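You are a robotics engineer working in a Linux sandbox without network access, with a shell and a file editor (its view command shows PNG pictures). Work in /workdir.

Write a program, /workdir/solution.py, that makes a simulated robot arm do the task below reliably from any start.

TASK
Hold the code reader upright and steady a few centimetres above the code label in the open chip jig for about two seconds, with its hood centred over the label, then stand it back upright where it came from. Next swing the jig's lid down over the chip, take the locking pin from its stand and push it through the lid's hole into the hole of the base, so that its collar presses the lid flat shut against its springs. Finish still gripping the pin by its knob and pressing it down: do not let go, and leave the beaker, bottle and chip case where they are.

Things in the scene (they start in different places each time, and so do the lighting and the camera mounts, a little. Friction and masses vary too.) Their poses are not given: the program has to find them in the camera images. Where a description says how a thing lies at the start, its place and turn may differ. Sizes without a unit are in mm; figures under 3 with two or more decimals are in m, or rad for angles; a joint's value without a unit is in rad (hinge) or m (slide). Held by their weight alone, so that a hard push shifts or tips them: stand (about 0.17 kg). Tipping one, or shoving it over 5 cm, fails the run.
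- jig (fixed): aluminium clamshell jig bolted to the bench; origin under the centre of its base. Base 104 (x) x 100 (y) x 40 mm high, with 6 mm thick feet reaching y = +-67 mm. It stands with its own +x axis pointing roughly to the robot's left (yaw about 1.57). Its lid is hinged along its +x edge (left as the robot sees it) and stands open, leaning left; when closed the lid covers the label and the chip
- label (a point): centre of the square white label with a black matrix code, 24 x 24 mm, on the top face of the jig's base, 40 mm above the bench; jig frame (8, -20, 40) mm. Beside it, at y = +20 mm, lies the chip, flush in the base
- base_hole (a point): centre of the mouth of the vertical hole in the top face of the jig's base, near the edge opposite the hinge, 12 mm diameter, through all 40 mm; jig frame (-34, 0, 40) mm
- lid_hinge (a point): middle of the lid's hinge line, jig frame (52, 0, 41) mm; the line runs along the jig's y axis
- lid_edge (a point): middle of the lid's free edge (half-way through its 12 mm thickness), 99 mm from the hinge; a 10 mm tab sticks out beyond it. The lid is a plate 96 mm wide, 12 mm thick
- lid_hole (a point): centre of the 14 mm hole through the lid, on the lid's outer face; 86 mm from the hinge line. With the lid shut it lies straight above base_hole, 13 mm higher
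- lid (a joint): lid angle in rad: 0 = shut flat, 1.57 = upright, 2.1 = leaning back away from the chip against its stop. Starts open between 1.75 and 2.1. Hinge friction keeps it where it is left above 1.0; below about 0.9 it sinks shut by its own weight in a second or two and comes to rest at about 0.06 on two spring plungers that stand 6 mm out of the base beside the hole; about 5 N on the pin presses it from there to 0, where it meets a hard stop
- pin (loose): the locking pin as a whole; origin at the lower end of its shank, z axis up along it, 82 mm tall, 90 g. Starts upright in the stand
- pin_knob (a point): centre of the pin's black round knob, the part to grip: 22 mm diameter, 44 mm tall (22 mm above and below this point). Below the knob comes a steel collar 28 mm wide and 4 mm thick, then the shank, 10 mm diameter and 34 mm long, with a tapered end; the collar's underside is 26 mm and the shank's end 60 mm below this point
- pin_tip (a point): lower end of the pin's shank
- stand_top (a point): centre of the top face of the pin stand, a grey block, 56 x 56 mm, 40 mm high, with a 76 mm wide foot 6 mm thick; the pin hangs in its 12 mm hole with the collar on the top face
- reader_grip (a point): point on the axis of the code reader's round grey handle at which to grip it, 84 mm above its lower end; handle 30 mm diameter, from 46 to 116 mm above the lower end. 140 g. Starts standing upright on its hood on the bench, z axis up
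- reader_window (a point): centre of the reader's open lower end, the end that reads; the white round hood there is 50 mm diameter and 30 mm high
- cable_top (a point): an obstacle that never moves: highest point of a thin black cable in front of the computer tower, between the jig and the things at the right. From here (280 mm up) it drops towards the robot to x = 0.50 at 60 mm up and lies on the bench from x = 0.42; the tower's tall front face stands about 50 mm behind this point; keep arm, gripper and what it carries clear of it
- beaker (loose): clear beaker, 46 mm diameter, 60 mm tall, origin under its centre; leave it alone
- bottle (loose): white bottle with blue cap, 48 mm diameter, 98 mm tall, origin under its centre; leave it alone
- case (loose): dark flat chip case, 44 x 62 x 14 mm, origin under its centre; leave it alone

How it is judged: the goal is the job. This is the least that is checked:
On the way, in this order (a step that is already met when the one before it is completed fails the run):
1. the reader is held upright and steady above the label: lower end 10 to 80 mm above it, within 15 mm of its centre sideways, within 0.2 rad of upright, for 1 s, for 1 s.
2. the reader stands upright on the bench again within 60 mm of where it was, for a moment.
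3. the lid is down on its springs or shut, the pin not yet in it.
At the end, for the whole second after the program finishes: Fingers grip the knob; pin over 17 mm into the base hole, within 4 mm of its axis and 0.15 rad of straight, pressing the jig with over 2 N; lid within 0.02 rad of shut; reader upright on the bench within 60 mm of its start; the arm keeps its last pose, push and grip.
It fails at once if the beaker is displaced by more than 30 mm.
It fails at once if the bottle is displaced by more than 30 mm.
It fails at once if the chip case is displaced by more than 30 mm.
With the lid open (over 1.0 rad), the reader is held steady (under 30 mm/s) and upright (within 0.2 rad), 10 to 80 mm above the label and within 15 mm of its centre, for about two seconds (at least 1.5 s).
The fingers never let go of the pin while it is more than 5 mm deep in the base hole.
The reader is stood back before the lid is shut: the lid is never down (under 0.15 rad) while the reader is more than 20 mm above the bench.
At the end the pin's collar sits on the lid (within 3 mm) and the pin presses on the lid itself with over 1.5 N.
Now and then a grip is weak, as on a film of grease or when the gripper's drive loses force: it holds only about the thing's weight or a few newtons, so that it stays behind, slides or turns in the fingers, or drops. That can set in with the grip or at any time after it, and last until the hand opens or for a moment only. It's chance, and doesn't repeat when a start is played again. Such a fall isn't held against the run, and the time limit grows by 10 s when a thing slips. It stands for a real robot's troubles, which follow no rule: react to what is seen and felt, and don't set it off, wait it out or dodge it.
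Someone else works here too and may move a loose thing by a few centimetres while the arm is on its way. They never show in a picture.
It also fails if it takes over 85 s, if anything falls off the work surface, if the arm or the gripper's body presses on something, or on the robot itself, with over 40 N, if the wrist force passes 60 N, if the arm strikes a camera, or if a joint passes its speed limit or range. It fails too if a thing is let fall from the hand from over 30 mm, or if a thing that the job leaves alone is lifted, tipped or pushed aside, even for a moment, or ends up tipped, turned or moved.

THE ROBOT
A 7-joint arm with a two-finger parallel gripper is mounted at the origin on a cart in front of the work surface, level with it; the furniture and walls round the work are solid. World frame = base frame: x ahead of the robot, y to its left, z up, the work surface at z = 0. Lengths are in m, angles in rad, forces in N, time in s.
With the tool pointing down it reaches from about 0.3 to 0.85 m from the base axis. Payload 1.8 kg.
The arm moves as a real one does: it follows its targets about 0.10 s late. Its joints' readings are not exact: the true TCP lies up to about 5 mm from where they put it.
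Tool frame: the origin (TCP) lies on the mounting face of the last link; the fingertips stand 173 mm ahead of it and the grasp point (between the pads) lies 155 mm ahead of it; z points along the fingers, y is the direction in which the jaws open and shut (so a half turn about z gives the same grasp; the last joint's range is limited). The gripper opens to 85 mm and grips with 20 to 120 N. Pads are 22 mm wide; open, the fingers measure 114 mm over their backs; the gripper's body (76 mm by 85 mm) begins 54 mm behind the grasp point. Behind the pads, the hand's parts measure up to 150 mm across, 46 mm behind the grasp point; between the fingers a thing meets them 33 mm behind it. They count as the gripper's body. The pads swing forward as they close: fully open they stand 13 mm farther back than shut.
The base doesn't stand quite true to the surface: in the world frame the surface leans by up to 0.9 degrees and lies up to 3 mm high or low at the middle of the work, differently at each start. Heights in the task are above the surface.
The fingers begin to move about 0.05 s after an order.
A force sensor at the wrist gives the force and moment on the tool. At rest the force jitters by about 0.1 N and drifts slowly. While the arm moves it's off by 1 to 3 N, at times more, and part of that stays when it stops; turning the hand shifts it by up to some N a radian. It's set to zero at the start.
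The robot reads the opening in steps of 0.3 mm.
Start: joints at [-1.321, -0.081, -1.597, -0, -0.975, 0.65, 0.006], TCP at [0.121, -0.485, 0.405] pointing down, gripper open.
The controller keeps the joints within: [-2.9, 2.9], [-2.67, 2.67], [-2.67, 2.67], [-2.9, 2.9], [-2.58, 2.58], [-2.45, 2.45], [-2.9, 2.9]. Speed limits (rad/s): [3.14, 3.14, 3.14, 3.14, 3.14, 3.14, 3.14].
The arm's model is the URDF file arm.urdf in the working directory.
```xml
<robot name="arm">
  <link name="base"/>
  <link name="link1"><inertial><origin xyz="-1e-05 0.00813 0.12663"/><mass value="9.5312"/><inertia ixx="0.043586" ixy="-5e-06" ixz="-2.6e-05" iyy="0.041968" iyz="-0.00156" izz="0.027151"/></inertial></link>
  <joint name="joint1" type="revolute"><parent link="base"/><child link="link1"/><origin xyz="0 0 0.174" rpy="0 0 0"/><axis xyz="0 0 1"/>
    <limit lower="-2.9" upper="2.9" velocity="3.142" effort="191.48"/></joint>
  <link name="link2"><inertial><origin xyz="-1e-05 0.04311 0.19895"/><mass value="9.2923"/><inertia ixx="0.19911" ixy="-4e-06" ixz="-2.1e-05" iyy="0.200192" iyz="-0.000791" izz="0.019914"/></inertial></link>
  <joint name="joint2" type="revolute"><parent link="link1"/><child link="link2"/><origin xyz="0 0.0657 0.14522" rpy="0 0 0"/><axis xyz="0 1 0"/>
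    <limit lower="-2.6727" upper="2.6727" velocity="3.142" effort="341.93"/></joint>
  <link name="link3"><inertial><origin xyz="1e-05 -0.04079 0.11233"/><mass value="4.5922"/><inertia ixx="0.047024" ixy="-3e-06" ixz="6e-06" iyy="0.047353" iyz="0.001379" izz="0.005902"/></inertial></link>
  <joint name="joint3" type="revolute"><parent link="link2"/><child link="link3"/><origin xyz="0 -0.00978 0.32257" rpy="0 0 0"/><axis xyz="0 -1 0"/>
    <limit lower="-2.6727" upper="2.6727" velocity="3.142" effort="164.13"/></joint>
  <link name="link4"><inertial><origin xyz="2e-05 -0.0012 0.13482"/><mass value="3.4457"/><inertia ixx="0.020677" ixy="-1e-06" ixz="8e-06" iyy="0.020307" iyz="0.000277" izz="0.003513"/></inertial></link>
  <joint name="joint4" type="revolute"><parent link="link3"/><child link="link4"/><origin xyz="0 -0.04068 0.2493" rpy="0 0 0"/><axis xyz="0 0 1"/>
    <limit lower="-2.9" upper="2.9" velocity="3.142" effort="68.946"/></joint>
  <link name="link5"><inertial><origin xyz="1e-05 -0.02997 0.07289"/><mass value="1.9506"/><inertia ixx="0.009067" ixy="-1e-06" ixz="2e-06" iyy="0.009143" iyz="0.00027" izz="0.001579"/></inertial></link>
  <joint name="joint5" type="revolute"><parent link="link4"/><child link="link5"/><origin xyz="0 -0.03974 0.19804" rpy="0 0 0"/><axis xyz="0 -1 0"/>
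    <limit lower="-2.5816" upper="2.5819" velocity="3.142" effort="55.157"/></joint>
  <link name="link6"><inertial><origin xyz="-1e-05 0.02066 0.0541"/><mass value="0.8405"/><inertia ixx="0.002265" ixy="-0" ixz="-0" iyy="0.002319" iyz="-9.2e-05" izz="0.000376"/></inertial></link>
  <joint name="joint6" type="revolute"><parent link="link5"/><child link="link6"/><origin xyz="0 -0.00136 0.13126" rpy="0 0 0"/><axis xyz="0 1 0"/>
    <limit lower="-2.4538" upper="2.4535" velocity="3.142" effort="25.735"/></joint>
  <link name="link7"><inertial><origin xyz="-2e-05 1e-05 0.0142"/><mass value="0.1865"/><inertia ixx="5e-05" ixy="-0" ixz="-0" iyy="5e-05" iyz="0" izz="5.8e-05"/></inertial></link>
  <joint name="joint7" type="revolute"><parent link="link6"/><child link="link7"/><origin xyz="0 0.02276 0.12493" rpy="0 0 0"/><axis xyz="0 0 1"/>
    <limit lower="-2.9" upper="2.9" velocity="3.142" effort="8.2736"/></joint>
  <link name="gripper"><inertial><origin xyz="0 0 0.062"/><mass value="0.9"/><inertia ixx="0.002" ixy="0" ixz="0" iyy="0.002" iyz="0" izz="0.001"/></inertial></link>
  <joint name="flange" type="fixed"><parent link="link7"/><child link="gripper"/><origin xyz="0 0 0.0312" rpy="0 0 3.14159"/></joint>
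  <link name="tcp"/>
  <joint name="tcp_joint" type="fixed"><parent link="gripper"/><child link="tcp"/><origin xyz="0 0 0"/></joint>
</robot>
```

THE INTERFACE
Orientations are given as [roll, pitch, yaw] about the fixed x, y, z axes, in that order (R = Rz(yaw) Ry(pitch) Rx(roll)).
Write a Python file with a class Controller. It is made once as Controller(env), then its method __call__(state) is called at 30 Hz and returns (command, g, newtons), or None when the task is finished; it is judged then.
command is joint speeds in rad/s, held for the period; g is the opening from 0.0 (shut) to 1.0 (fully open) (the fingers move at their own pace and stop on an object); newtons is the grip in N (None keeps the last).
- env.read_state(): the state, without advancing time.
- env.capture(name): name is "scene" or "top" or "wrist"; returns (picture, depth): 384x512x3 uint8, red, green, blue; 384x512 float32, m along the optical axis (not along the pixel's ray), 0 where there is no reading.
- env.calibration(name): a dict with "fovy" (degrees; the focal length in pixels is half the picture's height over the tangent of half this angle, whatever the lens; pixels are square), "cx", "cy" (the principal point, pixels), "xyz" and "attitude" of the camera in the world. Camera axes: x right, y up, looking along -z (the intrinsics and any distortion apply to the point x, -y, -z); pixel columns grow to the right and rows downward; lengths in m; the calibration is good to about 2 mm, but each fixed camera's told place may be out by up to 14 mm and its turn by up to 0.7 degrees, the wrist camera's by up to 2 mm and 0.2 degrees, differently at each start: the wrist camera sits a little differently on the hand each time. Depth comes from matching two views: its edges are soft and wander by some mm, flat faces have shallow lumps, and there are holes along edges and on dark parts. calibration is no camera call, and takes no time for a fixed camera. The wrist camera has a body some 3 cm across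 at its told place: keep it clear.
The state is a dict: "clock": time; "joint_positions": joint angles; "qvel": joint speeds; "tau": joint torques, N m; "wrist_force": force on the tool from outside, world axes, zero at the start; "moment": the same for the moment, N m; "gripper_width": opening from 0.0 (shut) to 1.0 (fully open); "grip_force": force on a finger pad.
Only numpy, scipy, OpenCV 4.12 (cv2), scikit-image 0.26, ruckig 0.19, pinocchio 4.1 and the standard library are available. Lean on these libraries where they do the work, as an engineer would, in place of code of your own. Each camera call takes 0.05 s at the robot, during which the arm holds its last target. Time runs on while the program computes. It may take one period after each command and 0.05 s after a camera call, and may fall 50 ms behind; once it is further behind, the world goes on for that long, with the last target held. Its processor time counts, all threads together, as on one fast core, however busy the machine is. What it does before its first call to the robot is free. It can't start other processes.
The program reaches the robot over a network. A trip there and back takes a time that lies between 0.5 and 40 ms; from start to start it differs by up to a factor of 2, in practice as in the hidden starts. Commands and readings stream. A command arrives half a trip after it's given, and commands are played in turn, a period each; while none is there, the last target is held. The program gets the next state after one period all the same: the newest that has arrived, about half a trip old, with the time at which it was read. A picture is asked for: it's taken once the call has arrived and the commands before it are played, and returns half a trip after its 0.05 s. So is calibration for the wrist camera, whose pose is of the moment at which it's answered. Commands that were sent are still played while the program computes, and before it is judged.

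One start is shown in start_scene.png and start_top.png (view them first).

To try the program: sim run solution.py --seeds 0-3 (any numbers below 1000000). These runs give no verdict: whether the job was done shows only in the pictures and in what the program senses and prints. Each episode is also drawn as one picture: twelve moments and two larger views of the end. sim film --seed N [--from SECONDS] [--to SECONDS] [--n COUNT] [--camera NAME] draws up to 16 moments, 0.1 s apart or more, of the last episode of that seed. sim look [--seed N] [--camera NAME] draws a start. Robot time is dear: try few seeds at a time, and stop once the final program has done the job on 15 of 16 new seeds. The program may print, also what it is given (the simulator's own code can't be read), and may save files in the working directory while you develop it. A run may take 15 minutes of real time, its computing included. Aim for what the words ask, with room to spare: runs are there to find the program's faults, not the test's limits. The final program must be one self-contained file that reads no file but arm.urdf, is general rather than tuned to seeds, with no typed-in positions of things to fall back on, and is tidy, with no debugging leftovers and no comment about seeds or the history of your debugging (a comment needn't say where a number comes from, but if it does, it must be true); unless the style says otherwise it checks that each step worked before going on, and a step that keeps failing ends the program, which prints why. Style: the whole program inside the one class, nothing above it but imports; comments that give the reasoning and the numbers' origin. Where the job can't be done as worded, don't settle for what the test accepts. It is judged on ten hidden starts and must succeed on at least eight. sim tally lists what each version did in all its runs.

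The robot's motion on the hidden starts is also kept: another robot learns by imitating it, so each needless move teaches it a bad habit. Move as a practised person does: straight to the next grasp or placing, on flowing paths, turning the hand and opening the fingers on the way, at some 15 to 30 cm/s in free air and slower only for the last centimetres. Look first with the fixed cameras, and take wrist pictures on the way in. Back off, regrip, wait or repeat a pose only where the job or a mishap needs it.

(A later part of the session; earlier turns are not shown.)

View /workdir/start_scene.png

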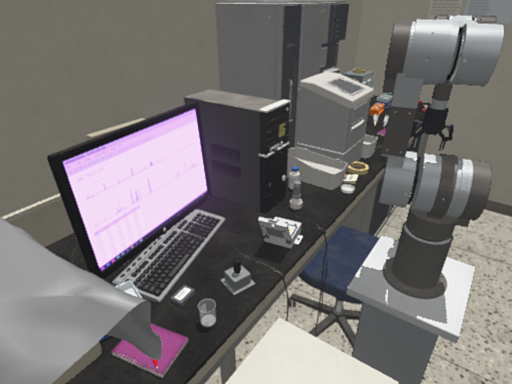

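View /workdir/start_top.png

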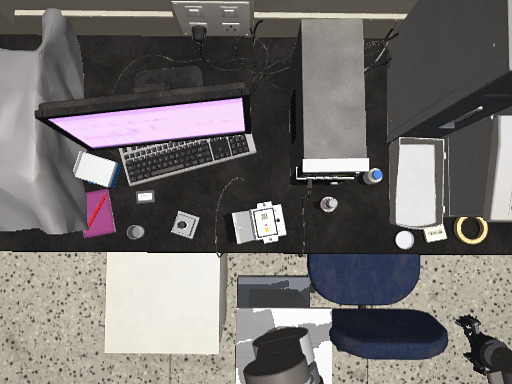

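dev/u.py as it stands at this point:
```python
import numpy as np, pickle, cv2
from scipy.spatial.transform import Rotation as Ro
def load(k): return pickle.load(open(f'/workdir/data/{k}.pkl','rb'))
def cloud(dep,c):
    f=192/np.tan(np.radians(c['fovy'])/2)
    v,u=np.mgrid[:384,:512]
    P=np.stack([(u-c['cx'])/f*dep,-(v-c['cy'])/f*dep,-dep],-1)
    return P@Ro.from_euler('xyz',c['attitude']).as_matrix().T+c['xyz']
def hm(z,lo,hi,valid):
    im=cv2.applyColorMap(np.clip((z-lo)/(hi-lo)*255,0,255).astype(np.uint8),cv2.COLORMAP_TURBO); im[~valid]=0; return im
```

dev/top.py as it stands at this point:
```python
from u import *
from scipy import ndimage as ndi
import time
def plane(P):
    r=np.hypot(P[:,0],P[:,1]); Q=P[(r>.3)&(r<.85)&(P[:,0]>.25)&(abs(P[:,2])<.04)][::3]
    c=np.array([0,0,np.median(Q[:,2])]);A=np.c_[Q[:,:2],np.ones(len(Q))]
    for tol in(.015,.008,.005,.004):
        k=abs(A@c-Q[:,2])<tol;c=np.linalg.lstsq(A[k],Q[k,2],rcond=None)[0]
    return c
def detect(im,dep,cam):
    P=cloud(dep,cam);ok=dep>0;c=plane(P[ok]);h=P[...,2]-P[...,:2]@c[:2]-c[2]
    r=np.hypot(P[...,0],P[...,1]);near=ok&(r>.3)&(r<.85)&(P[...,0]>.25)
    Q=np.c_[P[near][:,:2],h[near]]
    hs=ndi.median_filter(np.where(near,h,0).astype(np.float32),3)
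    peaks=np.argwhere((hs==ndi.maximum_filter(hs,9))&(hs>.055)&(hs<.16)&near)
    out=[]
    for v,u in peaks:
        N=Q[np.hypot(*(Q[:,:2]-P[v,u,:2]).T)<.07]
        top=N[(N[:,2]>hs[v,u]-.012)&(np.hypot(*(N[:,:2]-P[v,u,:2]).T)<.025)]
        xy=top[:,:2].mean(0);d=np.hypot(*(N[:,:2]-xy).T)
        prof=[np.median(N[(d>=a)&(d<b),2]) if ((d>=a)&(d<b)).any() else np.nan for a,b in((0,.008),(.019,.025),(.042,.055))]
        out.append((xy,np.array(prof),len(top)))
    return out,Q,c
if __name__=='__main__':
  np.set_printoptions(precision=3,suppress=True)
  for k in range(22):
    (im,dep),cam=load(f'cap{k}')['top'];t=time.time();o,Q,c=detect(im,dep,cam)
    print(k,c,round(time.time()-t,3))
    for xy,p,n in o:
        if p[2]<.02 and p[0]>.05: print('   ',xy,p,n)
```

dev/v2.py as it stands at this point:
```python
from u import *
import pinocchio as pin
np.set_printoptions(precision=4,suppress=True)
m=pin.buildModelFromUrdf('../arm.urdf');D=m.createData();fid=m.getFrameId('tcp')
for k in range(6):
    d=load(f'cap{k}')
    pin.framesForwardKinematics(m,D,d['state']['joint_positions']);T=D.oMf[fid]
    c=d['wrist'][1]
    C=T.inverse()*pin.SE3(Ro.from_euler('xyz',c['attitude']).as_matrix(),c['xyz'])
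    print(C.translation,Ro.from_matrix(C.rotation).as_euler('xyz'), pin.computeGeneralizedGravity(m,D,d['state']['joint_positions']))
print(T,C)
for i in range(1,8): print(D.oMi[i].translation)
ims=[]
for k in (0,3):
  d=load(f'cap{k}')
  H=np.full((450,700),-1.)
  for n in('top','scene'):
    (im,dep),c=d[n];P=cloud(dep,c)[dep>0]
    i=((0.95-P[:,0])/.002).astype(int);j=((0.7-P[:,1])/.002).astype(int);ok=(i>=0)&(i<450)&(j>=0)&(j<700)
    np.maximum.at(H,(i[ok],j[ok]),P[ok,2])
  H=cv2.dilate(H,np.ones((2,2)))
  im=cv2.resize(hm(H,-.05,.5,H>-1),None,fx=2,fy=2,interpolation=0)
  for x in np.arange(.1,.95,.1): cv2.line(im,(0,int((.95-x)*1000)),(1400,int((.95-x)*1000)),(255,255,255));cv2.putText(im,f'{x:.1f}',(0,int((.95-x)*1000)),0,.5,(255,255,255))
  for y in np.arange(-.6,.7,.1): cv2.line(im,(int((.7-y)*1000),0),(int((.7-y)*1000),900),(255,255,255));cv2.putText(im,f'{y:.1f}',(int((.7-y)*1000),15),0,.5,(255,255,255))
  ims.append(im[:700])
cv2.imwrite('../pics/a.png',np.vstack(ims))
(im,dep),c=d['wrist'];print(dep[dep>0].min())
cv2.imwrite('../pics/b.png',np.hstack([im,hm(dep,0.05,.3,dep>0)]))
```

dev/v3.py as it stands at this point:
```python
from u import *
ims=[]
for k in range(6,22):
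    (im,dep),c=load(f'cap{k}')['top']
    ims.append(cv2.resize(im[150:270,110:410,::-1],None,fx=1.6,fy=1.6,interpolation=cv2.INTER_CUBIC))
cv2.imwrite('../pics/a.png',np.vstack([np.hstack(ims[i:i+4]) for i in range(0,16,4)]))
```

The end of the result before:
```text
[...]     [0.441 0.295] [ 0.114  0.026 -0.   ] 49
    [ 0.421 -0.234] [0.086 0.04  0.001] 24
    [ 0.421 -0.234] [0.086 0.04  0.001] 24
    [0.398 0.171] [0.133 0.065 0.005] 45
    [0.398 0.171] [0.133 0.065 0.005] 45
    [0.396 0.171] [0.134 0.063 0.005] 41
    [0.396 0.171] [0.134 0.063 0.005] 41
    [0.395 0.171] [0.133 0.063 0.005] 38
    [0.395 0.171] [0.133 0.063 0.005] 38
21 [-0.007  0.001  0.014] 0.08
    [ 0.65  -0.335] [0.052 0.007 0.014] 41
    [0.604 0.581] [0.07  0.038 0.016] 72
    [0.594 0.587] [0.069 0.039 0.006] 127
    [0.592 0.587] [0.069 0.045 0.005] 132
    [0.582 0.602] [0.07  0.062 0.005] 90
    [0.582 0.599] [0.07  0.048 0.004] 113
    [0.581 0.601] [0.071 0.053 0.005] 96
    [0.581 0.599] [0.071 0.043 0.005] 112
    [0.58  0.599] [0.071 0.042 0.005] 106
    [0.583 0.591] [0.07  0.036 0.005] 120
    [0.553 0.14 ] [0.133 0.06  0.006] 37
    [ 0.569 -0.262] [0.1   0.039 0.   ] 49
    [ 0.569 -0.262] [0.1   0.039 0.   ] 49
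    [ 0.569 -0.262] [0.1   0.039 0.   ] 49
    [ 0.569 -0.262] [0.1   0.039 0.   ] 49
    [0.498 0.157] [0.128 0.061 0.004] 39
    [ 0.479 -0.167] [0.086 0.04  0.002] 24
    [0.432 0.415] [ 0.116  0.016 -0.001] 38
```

```bash
cd /workdir/dev; cat > ex1.py <<'E'
import numpy as np, pickle, pinocchio as pin
from scipy.spatial.transform import Rotation as Ro
class Controller:
    def __init__(s, env):
        s.env=env; s.m=pin.buildModelFromUrdf('arm.urdf'); s.d=s.m.createData(); s.f=s.m.getFrameId('tcp')
        s.log=[]; s.pics={}; s.g=1.; s.N=60
        s.st=env.read_state(); s.q=np.array([-1.321,-0.081,-1.597,0,-0.975,0.65,0.006]); s.gen=s.run()
        pin.framesForwardKinematics(s.m,s.d,s.q);T=s.d.oMf[s.f]
        s.p=np.r_[T.act(np.array([0,0,.155])),np.arctan2(T.rotation[1,0],T.rotation[0,0]),0]
    def ik(s,p,q):
        R=Ro.from_euler('ZYX',[p[3],p[4],np.pi]).as_matrix();t=p[:3]-R[:,2]*.155;q=q.copy();k=[0,1,2,3,4,6]
        for _ in range(6):
            J=pin.computeFrameJacobian(s.m,s.d,q,s.f,pin.LOCAL_WORLD_ALIGNED);pin.framesForwardKinematics(s.m,s.d,q);T=s.d.oMf[s.f]
            e=np.r_[t-T.translation,pin.log3(R@T.rotation.T)]
            q[k]+=np.linalg.solve(J[:,k],e)
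        return q
    def go(s,p,T):
        p0=s.p.copy();p=np.array(p,float);n=int(T*30)
        for i in range(1,n+1):
            u=i/n;s.p=p0+(p-p0)*(10*u**3-15*u**4+6*u**5);q=s.ik(s.p,s.q);v=(q-s.q)*30;s.q=q;yield v
    def wait(s,T):
        for i in range(int(T*30)): yield np.zeros(7)
    def pic(s,n,c='wrist'):
        a=s.env.read_state();im=s.env.capture(c);b=s.env.read_state();cal=s.env.calibration(c);s.pics[n]=(im,cal,a,b,s.env.read_state())
    def run(s):
        yield from s.wait(.5)
        yield from s.go([.405,-.161,.22,-2.4,0],2.5); yield from s.wait(1.); s.pic('r1');s.g=.7
        yield from s.go([.405,-.161,.16,-2.4,0],.8); yield from s.wait(.6); s.pic('r2'); s.pic('s1','scene');s.pic('t1','top')
        yield from s.go([.45,.08,.22,-2.4,0],1.5); yield from s.wait(.6); s.pic('j1'); s.pic('s2','scene')
        yield from s.go([.46,.06,.13,-2.4,.2],1.); yield from s.wait(.6); s.pic('j2')
        for dz in(.002,0,-.002,0):
            yield from s.go([.46+dz,.06+dz,.13+dz,-2.4,.2],.3); yield from s.wait(.3)
        yield from s.go([.46,.06,.22,-2.4,0],1.)
        yield from s.go([.499,.37,.22,-2.0,0],1.5); yield from s.wait(.3); s.pic('p1'); s.pic('s3','scene')
        yield from s.go([.499,.37,.14,-2.0,0],.8); yield from s.wait(.5); s.pic('p2');s.g=0; yield from s.wait(1);s.pic('p3')
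        pickle.dump((s.log,s.pics),open('/workdir/data/ex1.pkl','wb'))
    def __call__(s,st):
        s.st=st;q0=s.q.copy()
        try: v=next(s.gen)
        except StopIteration: return None
        s.log.append((st,q0,s.g)); return v,s.g,s.N
E
cd ..; sim run dev/ex1.py --seeds 0; ls pics
```

```text
seed 0: ran (18.57 s)
  peaks (forces smoothed over 0.04 s; joint_speed as a share of its limit): {'wrist_N': 1.53, 'joint_speed': 0.5}
seed 0 drawn, picture: /workdir/pics/film_23_0.png
1 run
a.png
b.png
c.png
d.png
film_23_0.png
```

```bash
cd /workdir/dev; cat >> u.py <<'E'
def plot(series,W=1500,H=220):
    out=[]
    for name,t,ys in series:
        im=np.full((H,W,3),255,np.uint8);ys=np.array(ys).reshape(len(t),-1);lo,hi=ys.min(),ys.max()+1e-9
        X=lambda a:(a-t[0])/(t[-1]-t[0])*(W-1)
        for s in range(int(t[0])+1,int(t[-1])+1): cv2.line(im,(int(X(s)),0),(int(X(s)),H),(225,)*3);cv2.putText(im,str(s),(int(X(s)),H-4),0,.35,(0,0,0))
        cv2.line(im,(0,int(H-10-(0-lo)/(hi-lo)*(H-20))),(W,int(H-10-(0-lo)/(hi-lo)*(H-20))),(180,)*3)
        for y,c in zip(ys.T,[(0,0,255),(0,160,0),(255,0,0),(0,0,0),(200,0,200),(0,170,220),(200,200,0)]):
            cv2.polylines(im,[np.c_[X(np.array(t)),H-10-(y-lo)/(hi-lo)*(H-20)].astype(np.int32)],False,c)
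        cv2.putText(im,f'{name} [{lo:.4g},{hi:.4g}]',(5,15),0,.5,(0,0,0));cv2.line(im,(0,H-1),(W,H-1),(0,0,0));out.append(im)
    return np.vstack(out)
E
cat > v4.py <<'E'
from u import *
import pinocchio as pin
np.set_printoptions(precision=4,suppress=True)
m=pin.buildModelFromUrdf('../arm.urdf');D=m.createData();fid=m.getFrameId('tcp')
def fk(q): pin.framesForwardKinematics(m,D,q);return D.oMf[fid].copy()
log,pics=load('ex1')
t=np.array([l[0]['clock'] for l in log]);q=np.array([l[0]['joint_positions'] for l in log]);qc=np.array([l[1] for l in log])
g=np.array([0,0,.155]);p=np.array([fk(a).act(g) for a in q]);pc=np.array([fk(a).act(g) for a in qc])
for k in (2,3,4,5): print(k,np.std(q[k:]-qc[:-k],0))
k=4
cv2.imwrite('../pics/a.png',plot([('p',t,p),('qerr',t[k:],q[k:]-qc[:-k]),('perr',t[k:],p[k:]-pc[:-k]),('F',t,[l[0]['wrist_force'] for l in log]),('w',t,[[l[0]['gripper_width'],l[0]['grip_force']/60] for l in log]),('dt',t[1:],np.diff(t))]))
for n,(im,cal,a,b,c) in pics.items():
    C=fk(c['joint_positions']).inverse()*pin.SE3(Ro.from_euler('xyz',cal['attitude']).as_matrix(),cal['xyz'])
    print(n,a['clock'],b['clock'],c['clock'],C.translation,Ro.from_matrix(C.rotation).as_euler('xyz'))
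ims=[np.hstack([pics[n][0][0][...,::-1],hm(cloud(pics[n][0][1],pics[n][1])[...,2],-.02,.14,pics[n][0][1]>0)]) for n in('r1','r2','j1','j2','p1','p2','p3')]
ims.append(np.hstack([pics[n][0][0][...,::-1] for n in('s1','s2')]))
cv2.imwrite('../pics/b.png',np.vstack([np.hstack(ims[i:i+2]) for i in range(0,8,2)]))
E
python3 v4.py
```

View /workdir/pics/a.png

View /workdir/pics/b.png

View /workdir/pics/film_23_0.png

```text
2 [0.0076 0.0058 0.0089 0.0026 0.0064 0.0005 0.0114]
3 [0.0013 0.0028 0.0029 0.001  0.002  0.0005 0.0017]
4 [0.0082 0.0062 0.0072 0.0016 0.0054 0.0005 0.0139]
5 [0.016  0.0112 0.0145 0.0034 0.0108 0.0005 0.0264]
r1 4.0 4.0667 4.0667 [0.0693 0.0199 0.0321] [ 2.8674 -0.0002  1.5704]
r2 5.4667 5.525 5.525 [0.0693 0.0199 0.0321] [ 2.8674 -0.0002  1.5704]
s1 5.525 5.5833 5.5833 [-0.3724  1.1142 -0.4248] [-2.0942 -0.0265  0.1741]
t1 5.5833 5.6417 5.6417 [-0.2182  0.1769 -1.1803] [-3.0929 -0.0074 -0.8261]
j1 7.7417 7.8 7.8083 [0.0693 0.0199 0.0321] [ 2.8674 -0.0003  1.5704]
s2 7.8083 7.8583 7.8583 [-0.1762  0.9669 -0.3651] [-2.0943 -0.0272  0.1738]
j2 9.4583 9.5167 9.525 [0.0693 0.0199 0.0321] [ 2.8674 -0.0003  1.5703]
p1 14.725 14.7833 14.7917 [0.0693 0.0199 0.0321] [ 2.8674 -0.0003  1.5704]
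s3 14.7917 14.8417 14.8417 [-0.2541  0.7457 -0.3662] [-2.0942 -0.0298  0.5744]
p2 16.1417 16.2 16.2083 [0.0693 0.0199 0.032 ] [ 2.8674 -0.0003  1.5704]
p3 17.2083 17.2667 17.275 [0.0693 0.0199 0.0321] [ 2.8673 -0.0003  1.5704]
```

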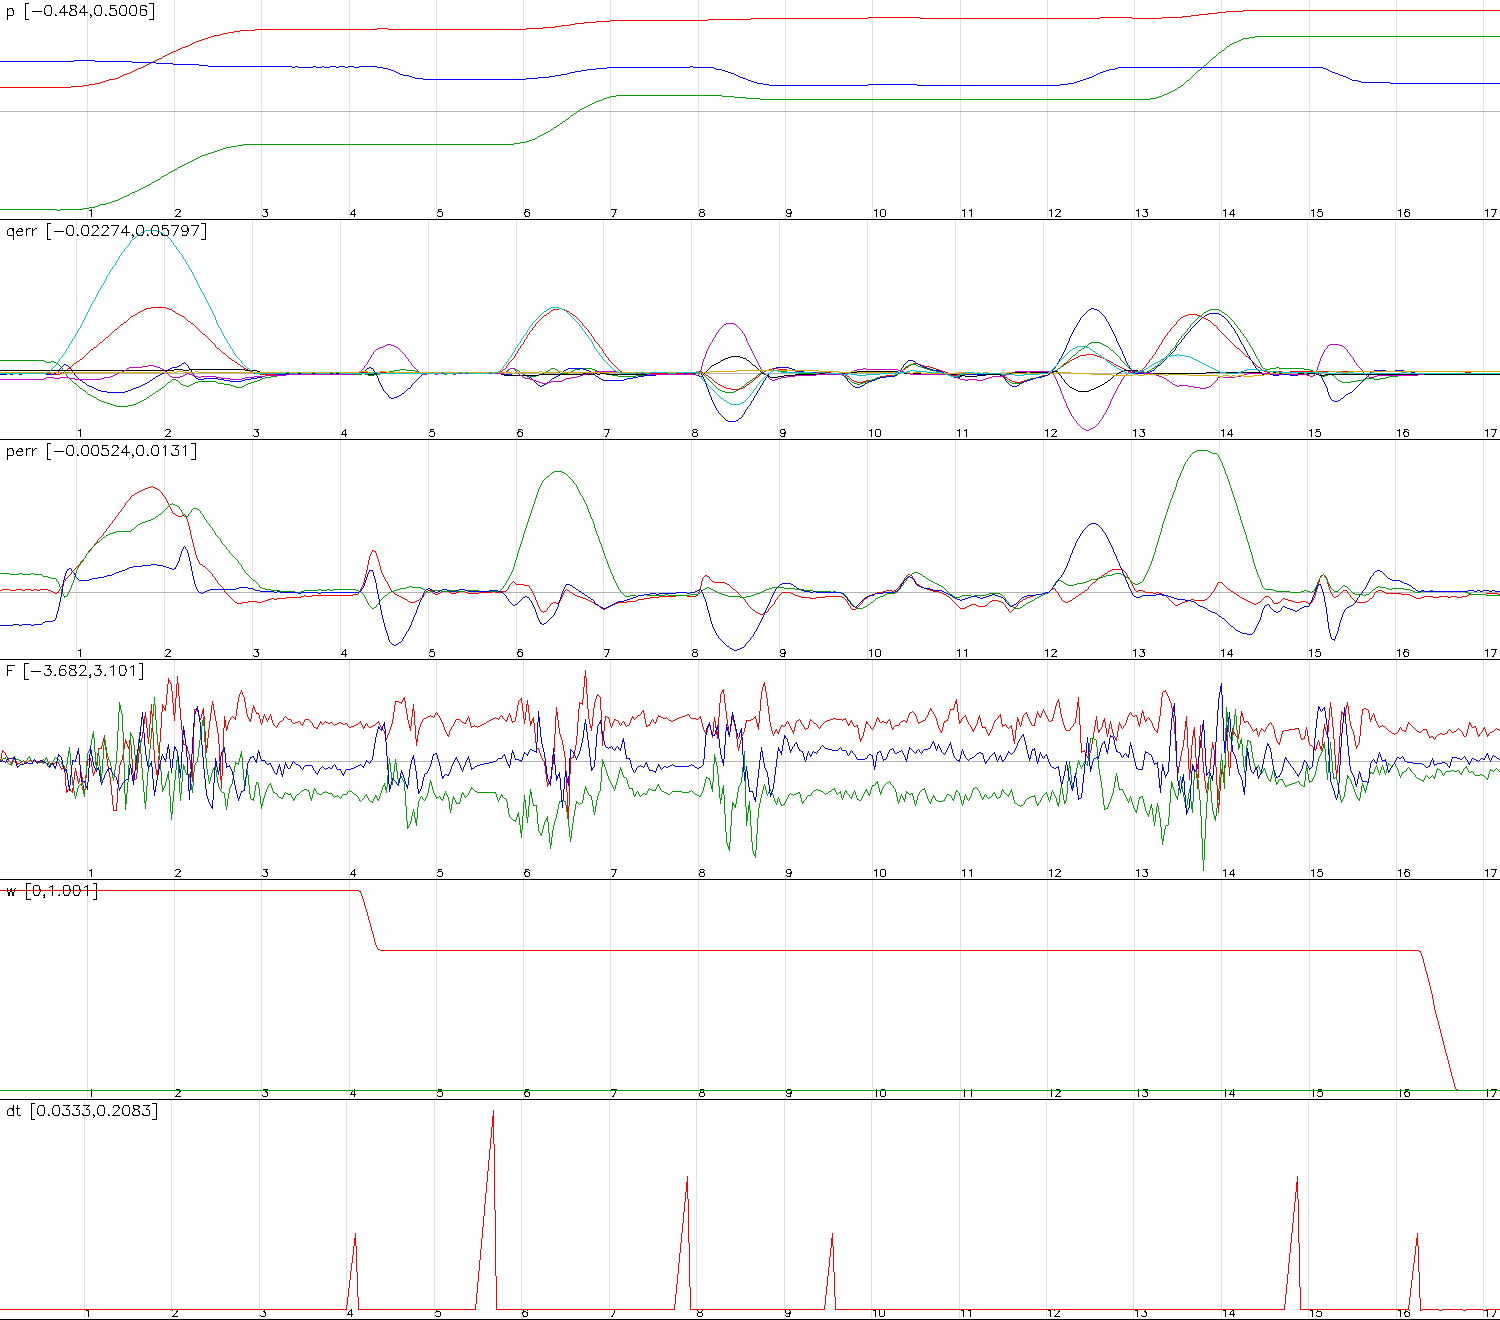

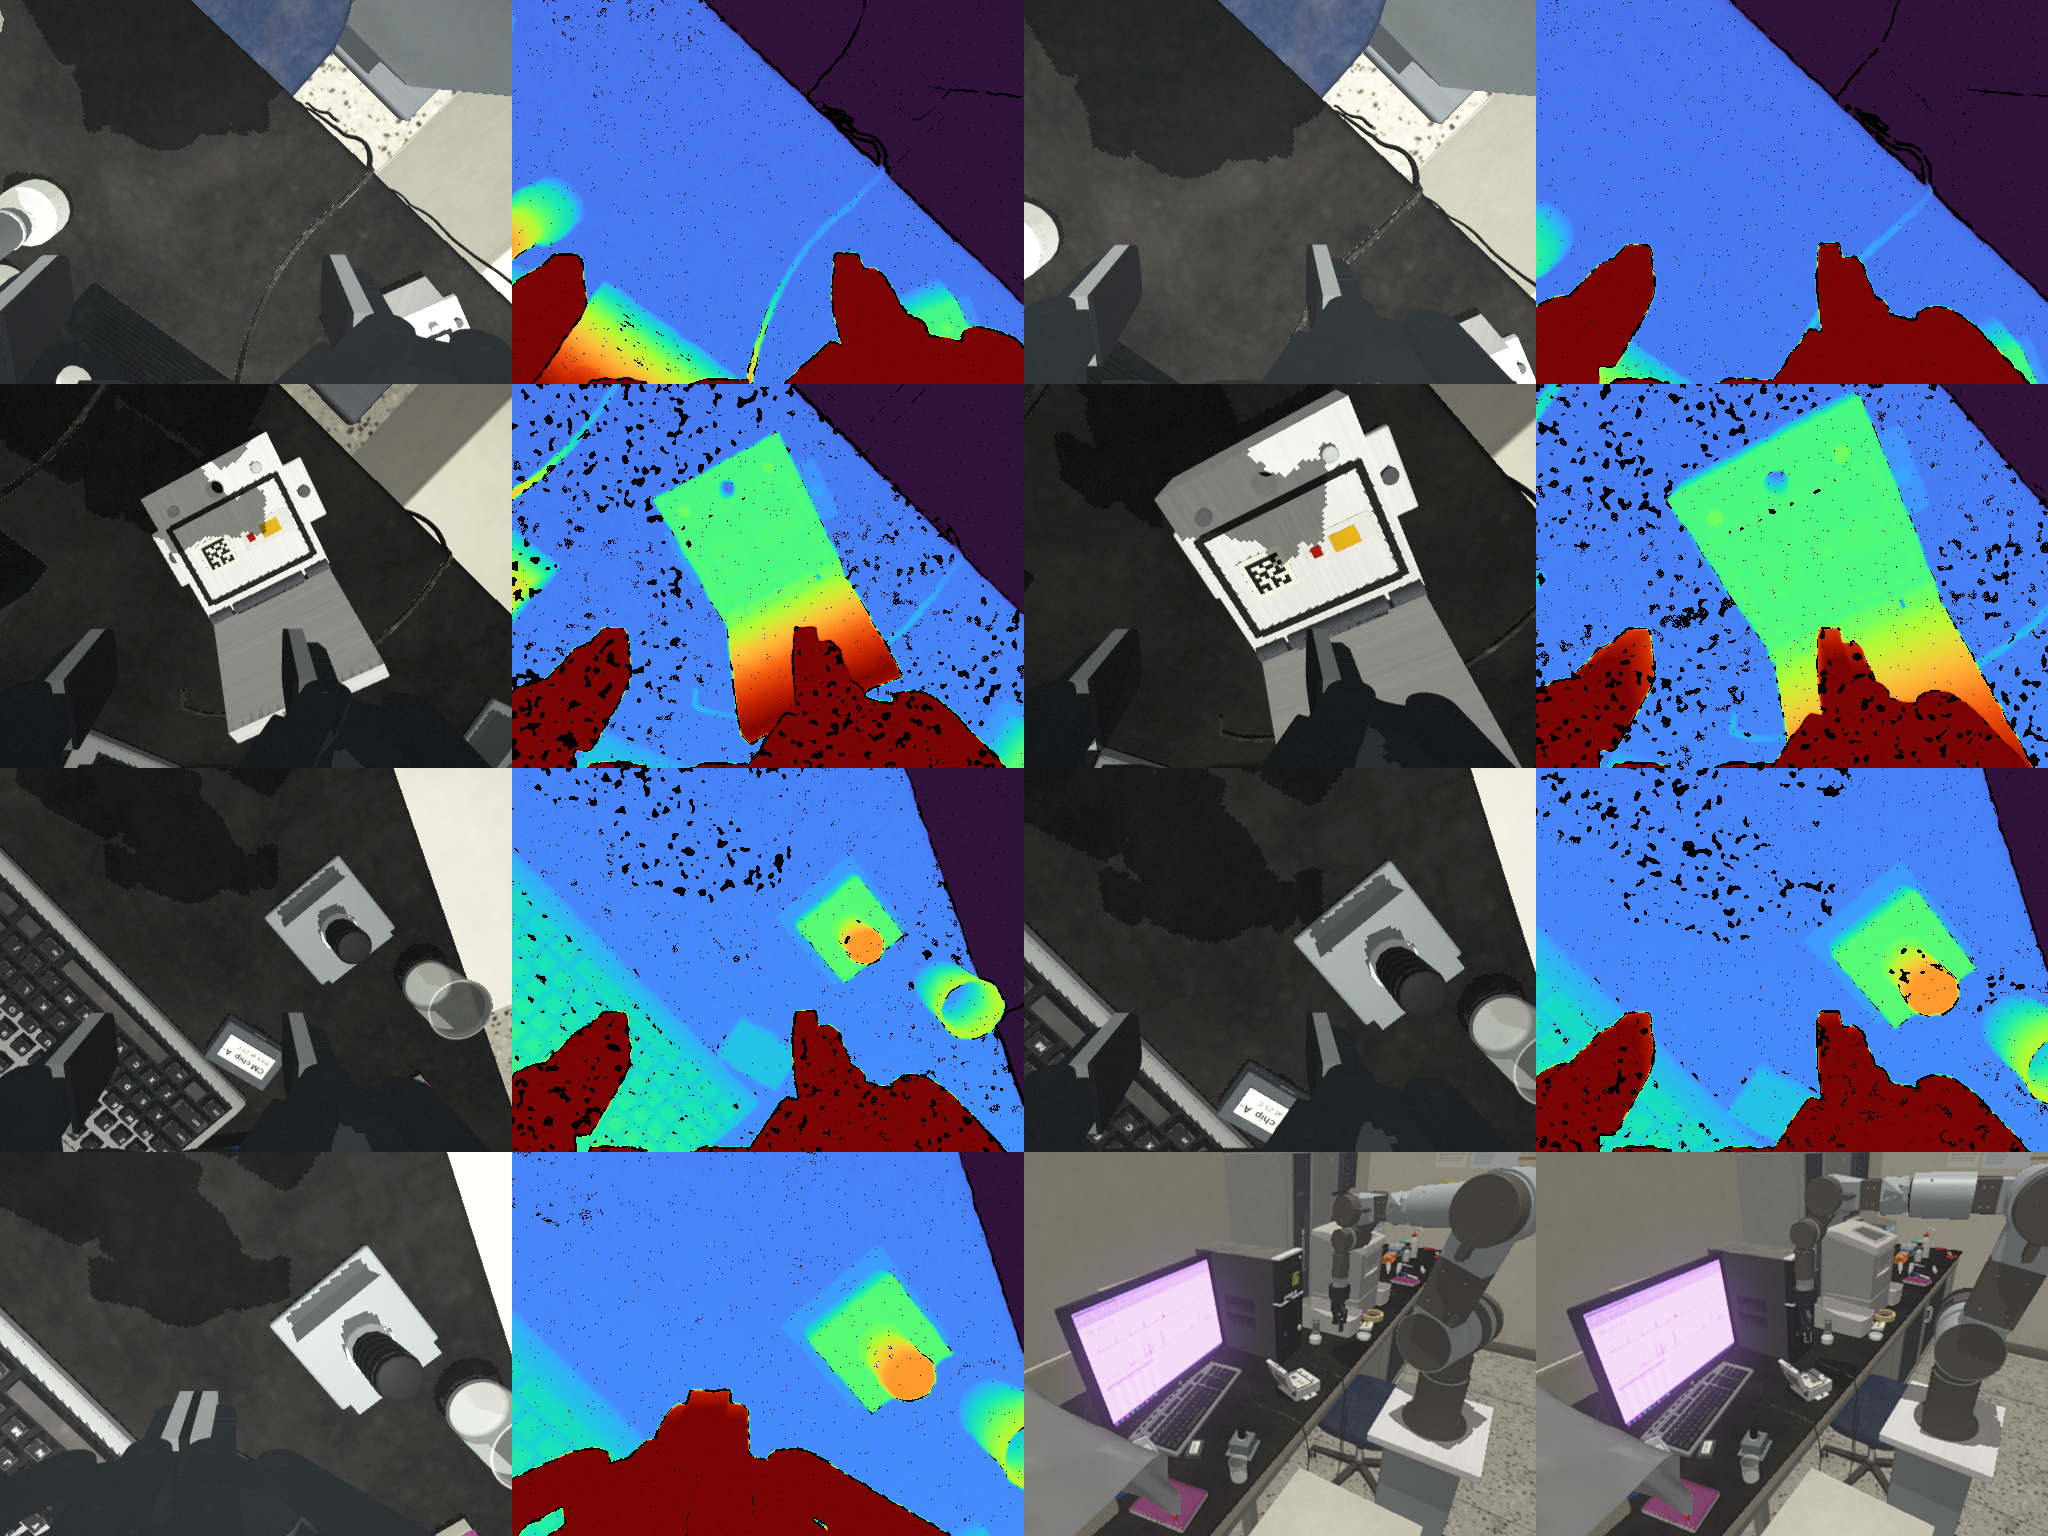

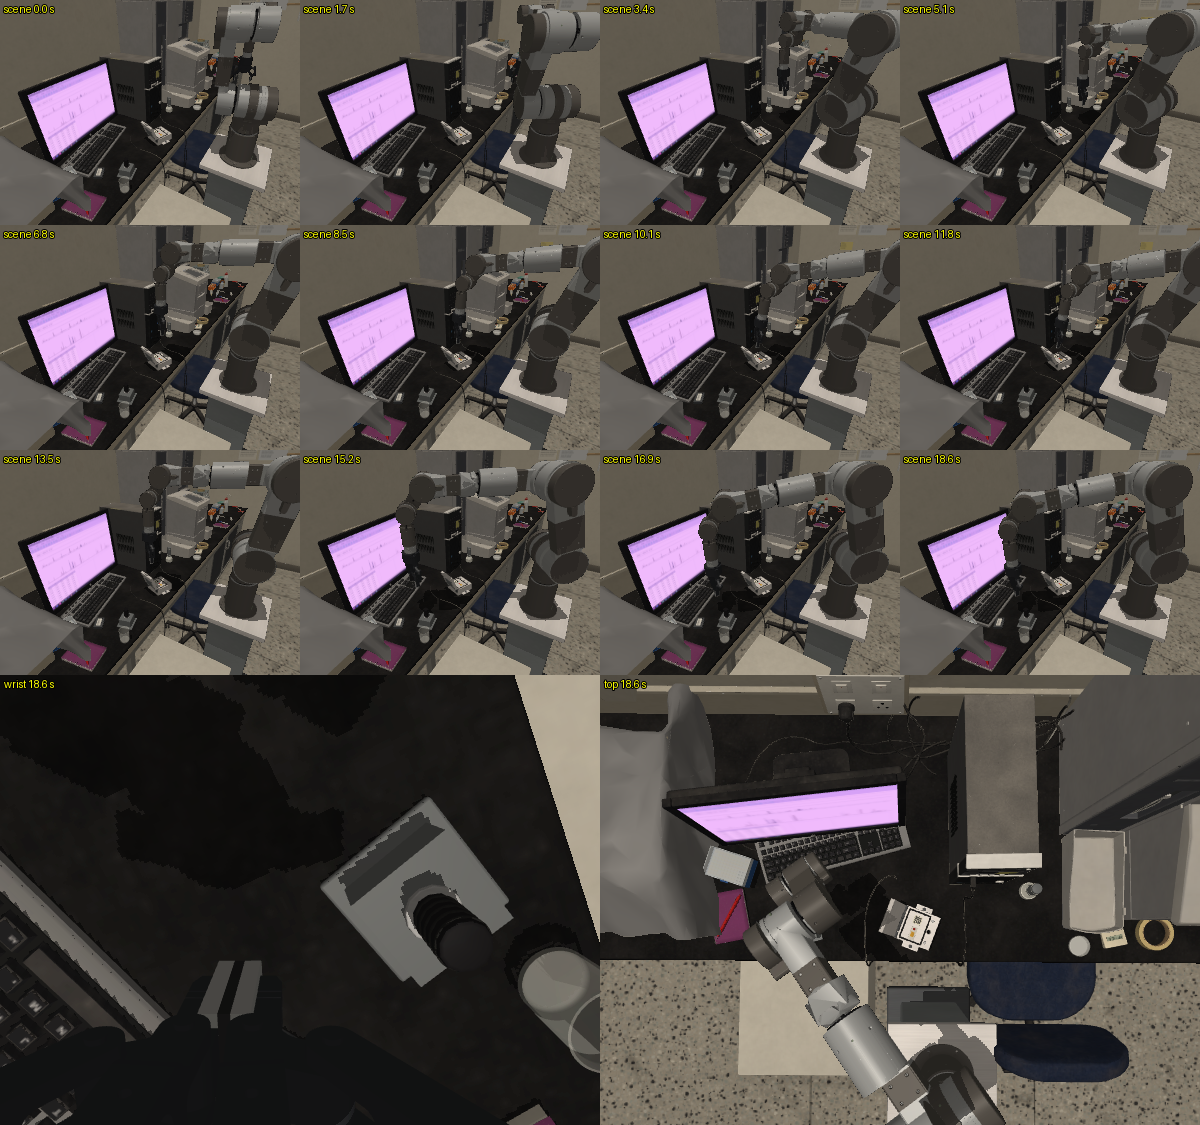

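```bash
cd /workdir/dev; cat > v5.py <<'E'
from u import *
from top import plane
import pinocchio as pin
np.set_printoptions(precision=4,suppress=True)
m=pin.buildModelFromUrdf('../arm.urdf');D=m.createData();fid=m.getFrameId('tcp')
def fk(q): pin.framesForwardKinematics(m,D,q);return D.oMf[fid].copy()
log,pics=load('ex1')
ims=[]
for n in('r1','r2','j1','j2','p1','p2','p3'):
    (im,dep),cal=pics[n][:2];P=cloud(dep,cal);c=plane(P[dep>0]);h=P[...,2]-P[...,:2]@c[:2]-c[2]
    k=(abs(h-.04)<.003)&(dep>0)
    print(n,c,'z@',c@[.45,.1,1],np.std(h[(abs(h)<.003)&(dep>0)]),np.median(h[k]),np.std(h[k]))
    if n[0]=='p':
        k=(abs(h-.088)<.003)&(dep>0)&(np.hypot(P[...,0]-.43,P[...,1]-.4)<.03);print('  knob',P[k].mean(0),np.median(h[k]),k.sum(),cv2.minEnclosingCircle(P[k][:,:2].astype('f4')*1000))
    if n[0]=='j':
        nl,L,st,_=cv2.connectedComponentsWithStats(k.astype('u1'));k=L==1+np.argmax(st[1:,4])
        r=cv2.minAreaRect(P[k][:,:2].astype('f4')*1000);print('  ',r)
        yaw=np.radians(r[2]);yaw+=np.pi/2*round((1.57-yaw)/(np.pi/2));R=Ro.from_euler('z',yaw).as_matrix()
        a,b=np.mgrid[-70:70:.2,-70:70:.2]/1000
        W=np.stack([b,-a,0*a],-1)@R.T+[r[0][0]/1000,r[0][1]/1000,0];W[...,2]=W[...,:2]@c[:2]+c[2]+.04
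        C=(W-cal['xyz'])@Ro.from_euler('xyz',cal['attitude']).as_matrix();f=192/np.tan(np.radians(cal['fovy'])/2)
        u=(cal['cx']+f*C[...,0]/-C[...,2]).astype('f4');v=(cal['cy']-f*C[...,1]/-C[...,2]).astype('f4')
        o=cv2.remap(im[...,::-1],u,v,cv2.INTER_CUBIC);o2=cv2.remap(hm(h,.025,.05,dep>0),u,v,0)
        for x in (o,o2):
          for t in range(0,700,50): x[t,::4]=(0,0,255);x[::4,t]=(0,0,255)
          cv2.circle(x,(350-170,350),30,(0,255,0));cv2.rectangle(x,(90,100),(610,600),(0,255,0))
        ims.append(np.hstack([o,o2]))
cv2.imwrite('../pics/a.png',np.vstack(ims))
# hand shape
out=[]
for names in(('r1',),('p2',),('p3',),('s1','s2','s3','t1')):
  Q=[]
  for n in names:
    (im,dep),cal=pics[n][:2];P=cloud(dep,cal)[dep>0];T=fk(pics[n][3]['joint_positions'])
    if len(names)>1:
        q1=pics[n][3]['joint_positions'][0];Q.append((P-T.translation)@Ro.from_euler('z',q1).as_matrix()*[1,1,-1])
    else: Q.append((P-T.translation)@T.rotation)
  Q=np.vstack(Q);Q=Q[(abs(Q[:,0])<.12)&(abs(Q[:,1])<.12)&(Q[:,2]<.19)&(Q[:,2]>-.3)]
  for ax in(0,1):
    o=np.full((1000,480,3),255,'u1');o[::40]=210;o[:,::40]=210;o[600]=(0,0,255);o[:,240]=(0,0,255)
    for dd in((0,0),(0,1),(1,0)): o[(Q[:,2]*2000+600).astype(int).clip(0,998)+dd[0],(Q[:,ax]*2000+240).astype(int).clip(0,478)+dd[1]]=0
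    out.append(o)
cv2.imwrite('../pics/b.png',np.hstack([np.vstack([o[680:] for o in out[0:6:2]]),np.vstack([o[680:] for o in out[1:6:2]]),out[6][:960],out[7][:960]]))
E
python3 v5.py
```

View /workdir/pics/a.png

View /workdir/pics/b.png

```text
r1 [0.0081 0.0043 0.0004] z@ 0.004511653500890317 0.0007954751401568081 0.04004362245668569 0.0014533486692325196
r2 [0.0086 0.0043 0.0003] z@ 0.0045446336534971975 0.0007481392570749404 0.03983490705568811 0.001252787731973689
j1 [0.0077 0.0075 0.001 ] z@ 0.005188276572516208 0.0008040805919373165 0.04018843854719621 0.000899308204772608
   ((434.71563720703125, 79.42276000976562), (108.0948715209961, 100.03626251220703), 69.48503112792969)
j2 [0.0084 0.0062 0.0009] z@ 0.0053137226932935214 0.0006979830459153945 0.04017334751431191 0.0007927751117468719
   ((434.8630676269531, 80.09931182861328), (111.70550537109375, 101.12381744384766), 70.06168365478516)
p1 [ 0.007   0.0111 -0.0003] z@ 0.0039429845109854094 0.0007865035526380956 0.039918328782309324 0.0010650188602471474
  knob [0.4218 0.4004 0.0947] 0.0877267695730333 878 ((422.2641296386719, 401.52032470703125), 11.245588302612305)
p2 [ 0.0068  0.0112 -0.0005] z@ 0.0037078523389161427 0.0007254080814136788 0.03993196202594456 0.0009622679262752706
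  knob [0.4219 0.4001 0.0945] 0.08774717335583189 1768 ((434.9150085449219, 401.2213134765625), 24.15956687927246)
p3 [ 0.0071  0.0111 -0.0003] z@ 0.003971947502165983 0.0007198488155141217 0.039942700550864255 0.0009438412202553097
  knob [0.4219 0.4002 0.0947] 0.08771235208372155 1732 ((421.4229736328125, 401.2063903808594), 11.245372772216797)
```

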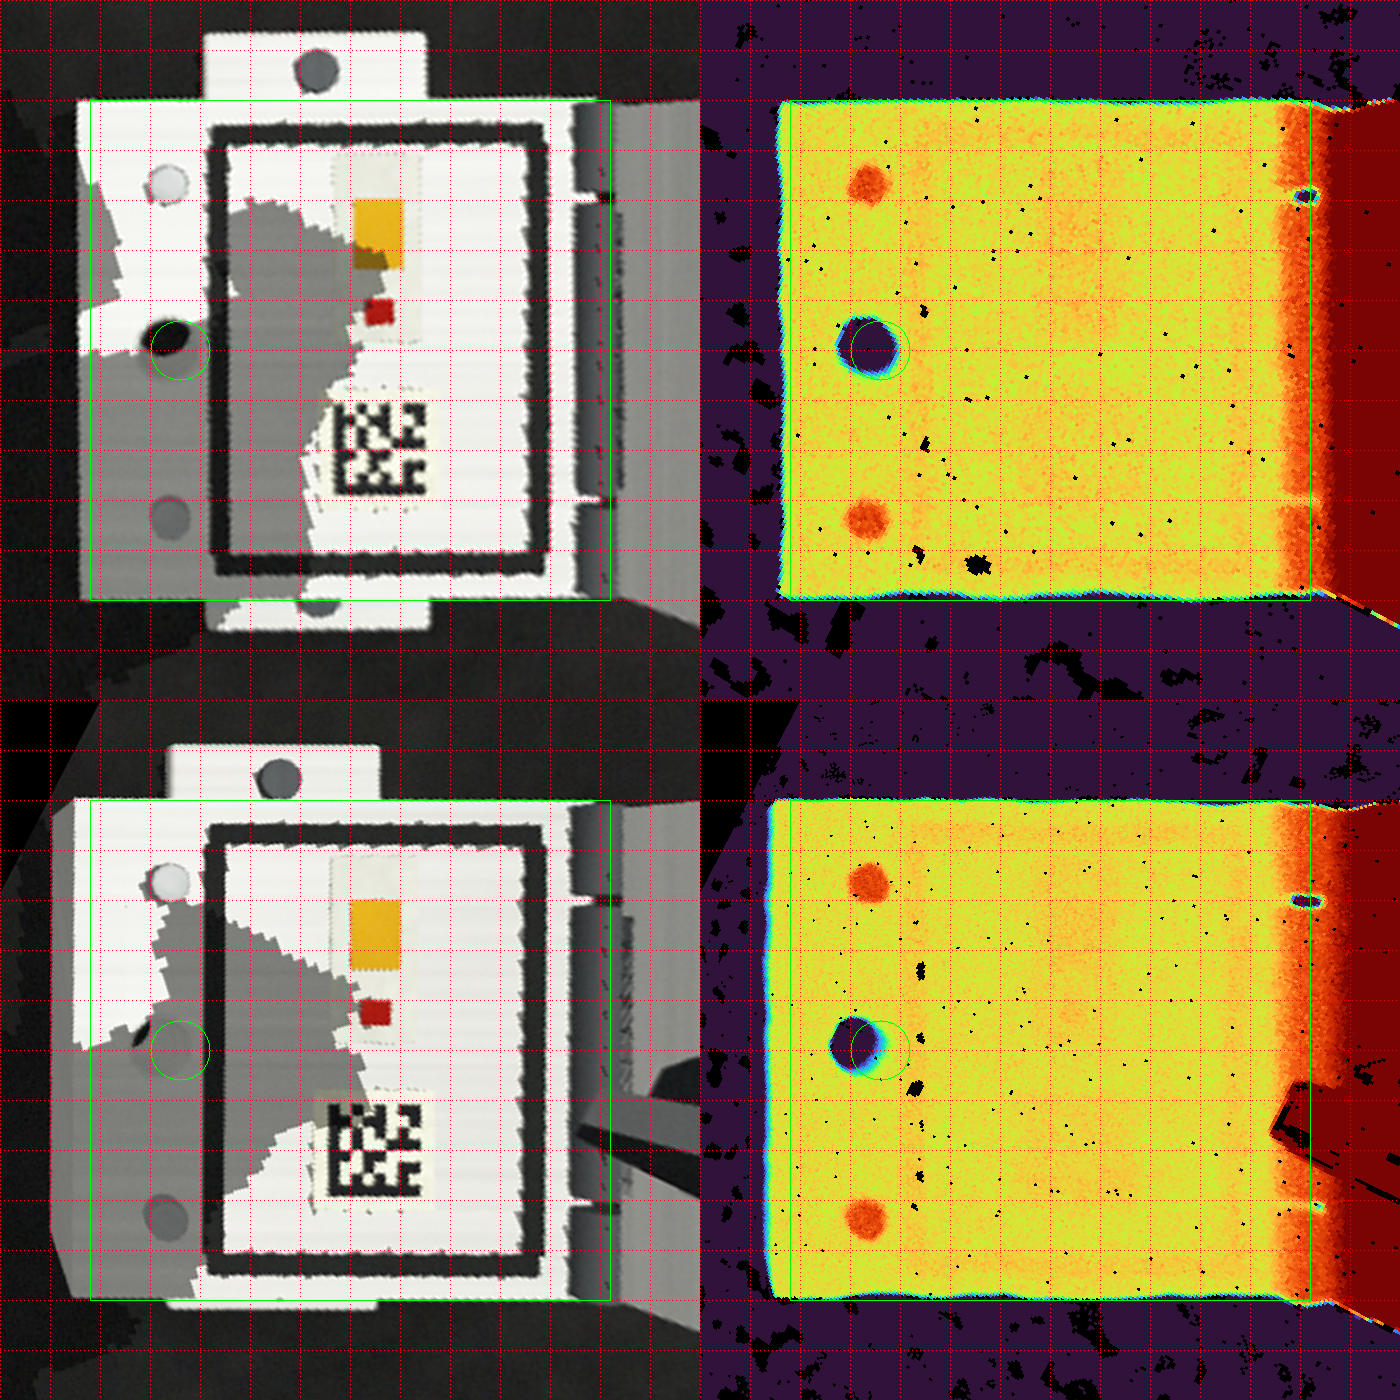

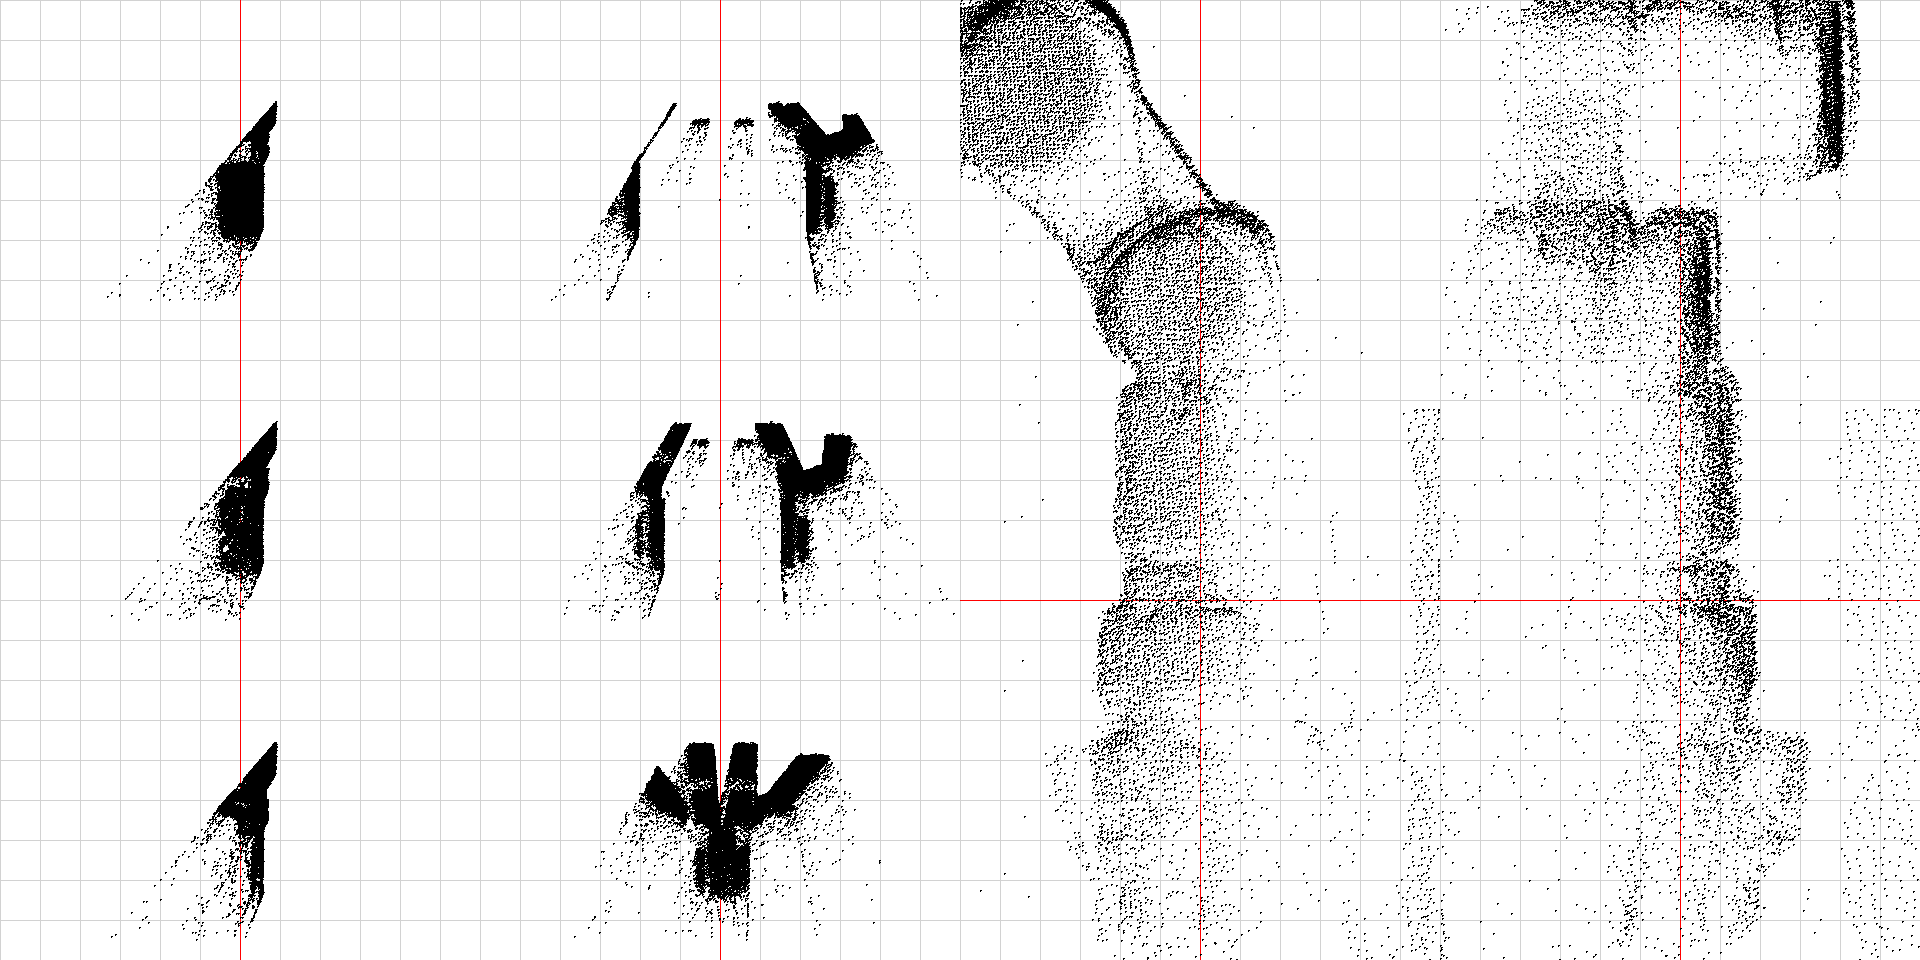

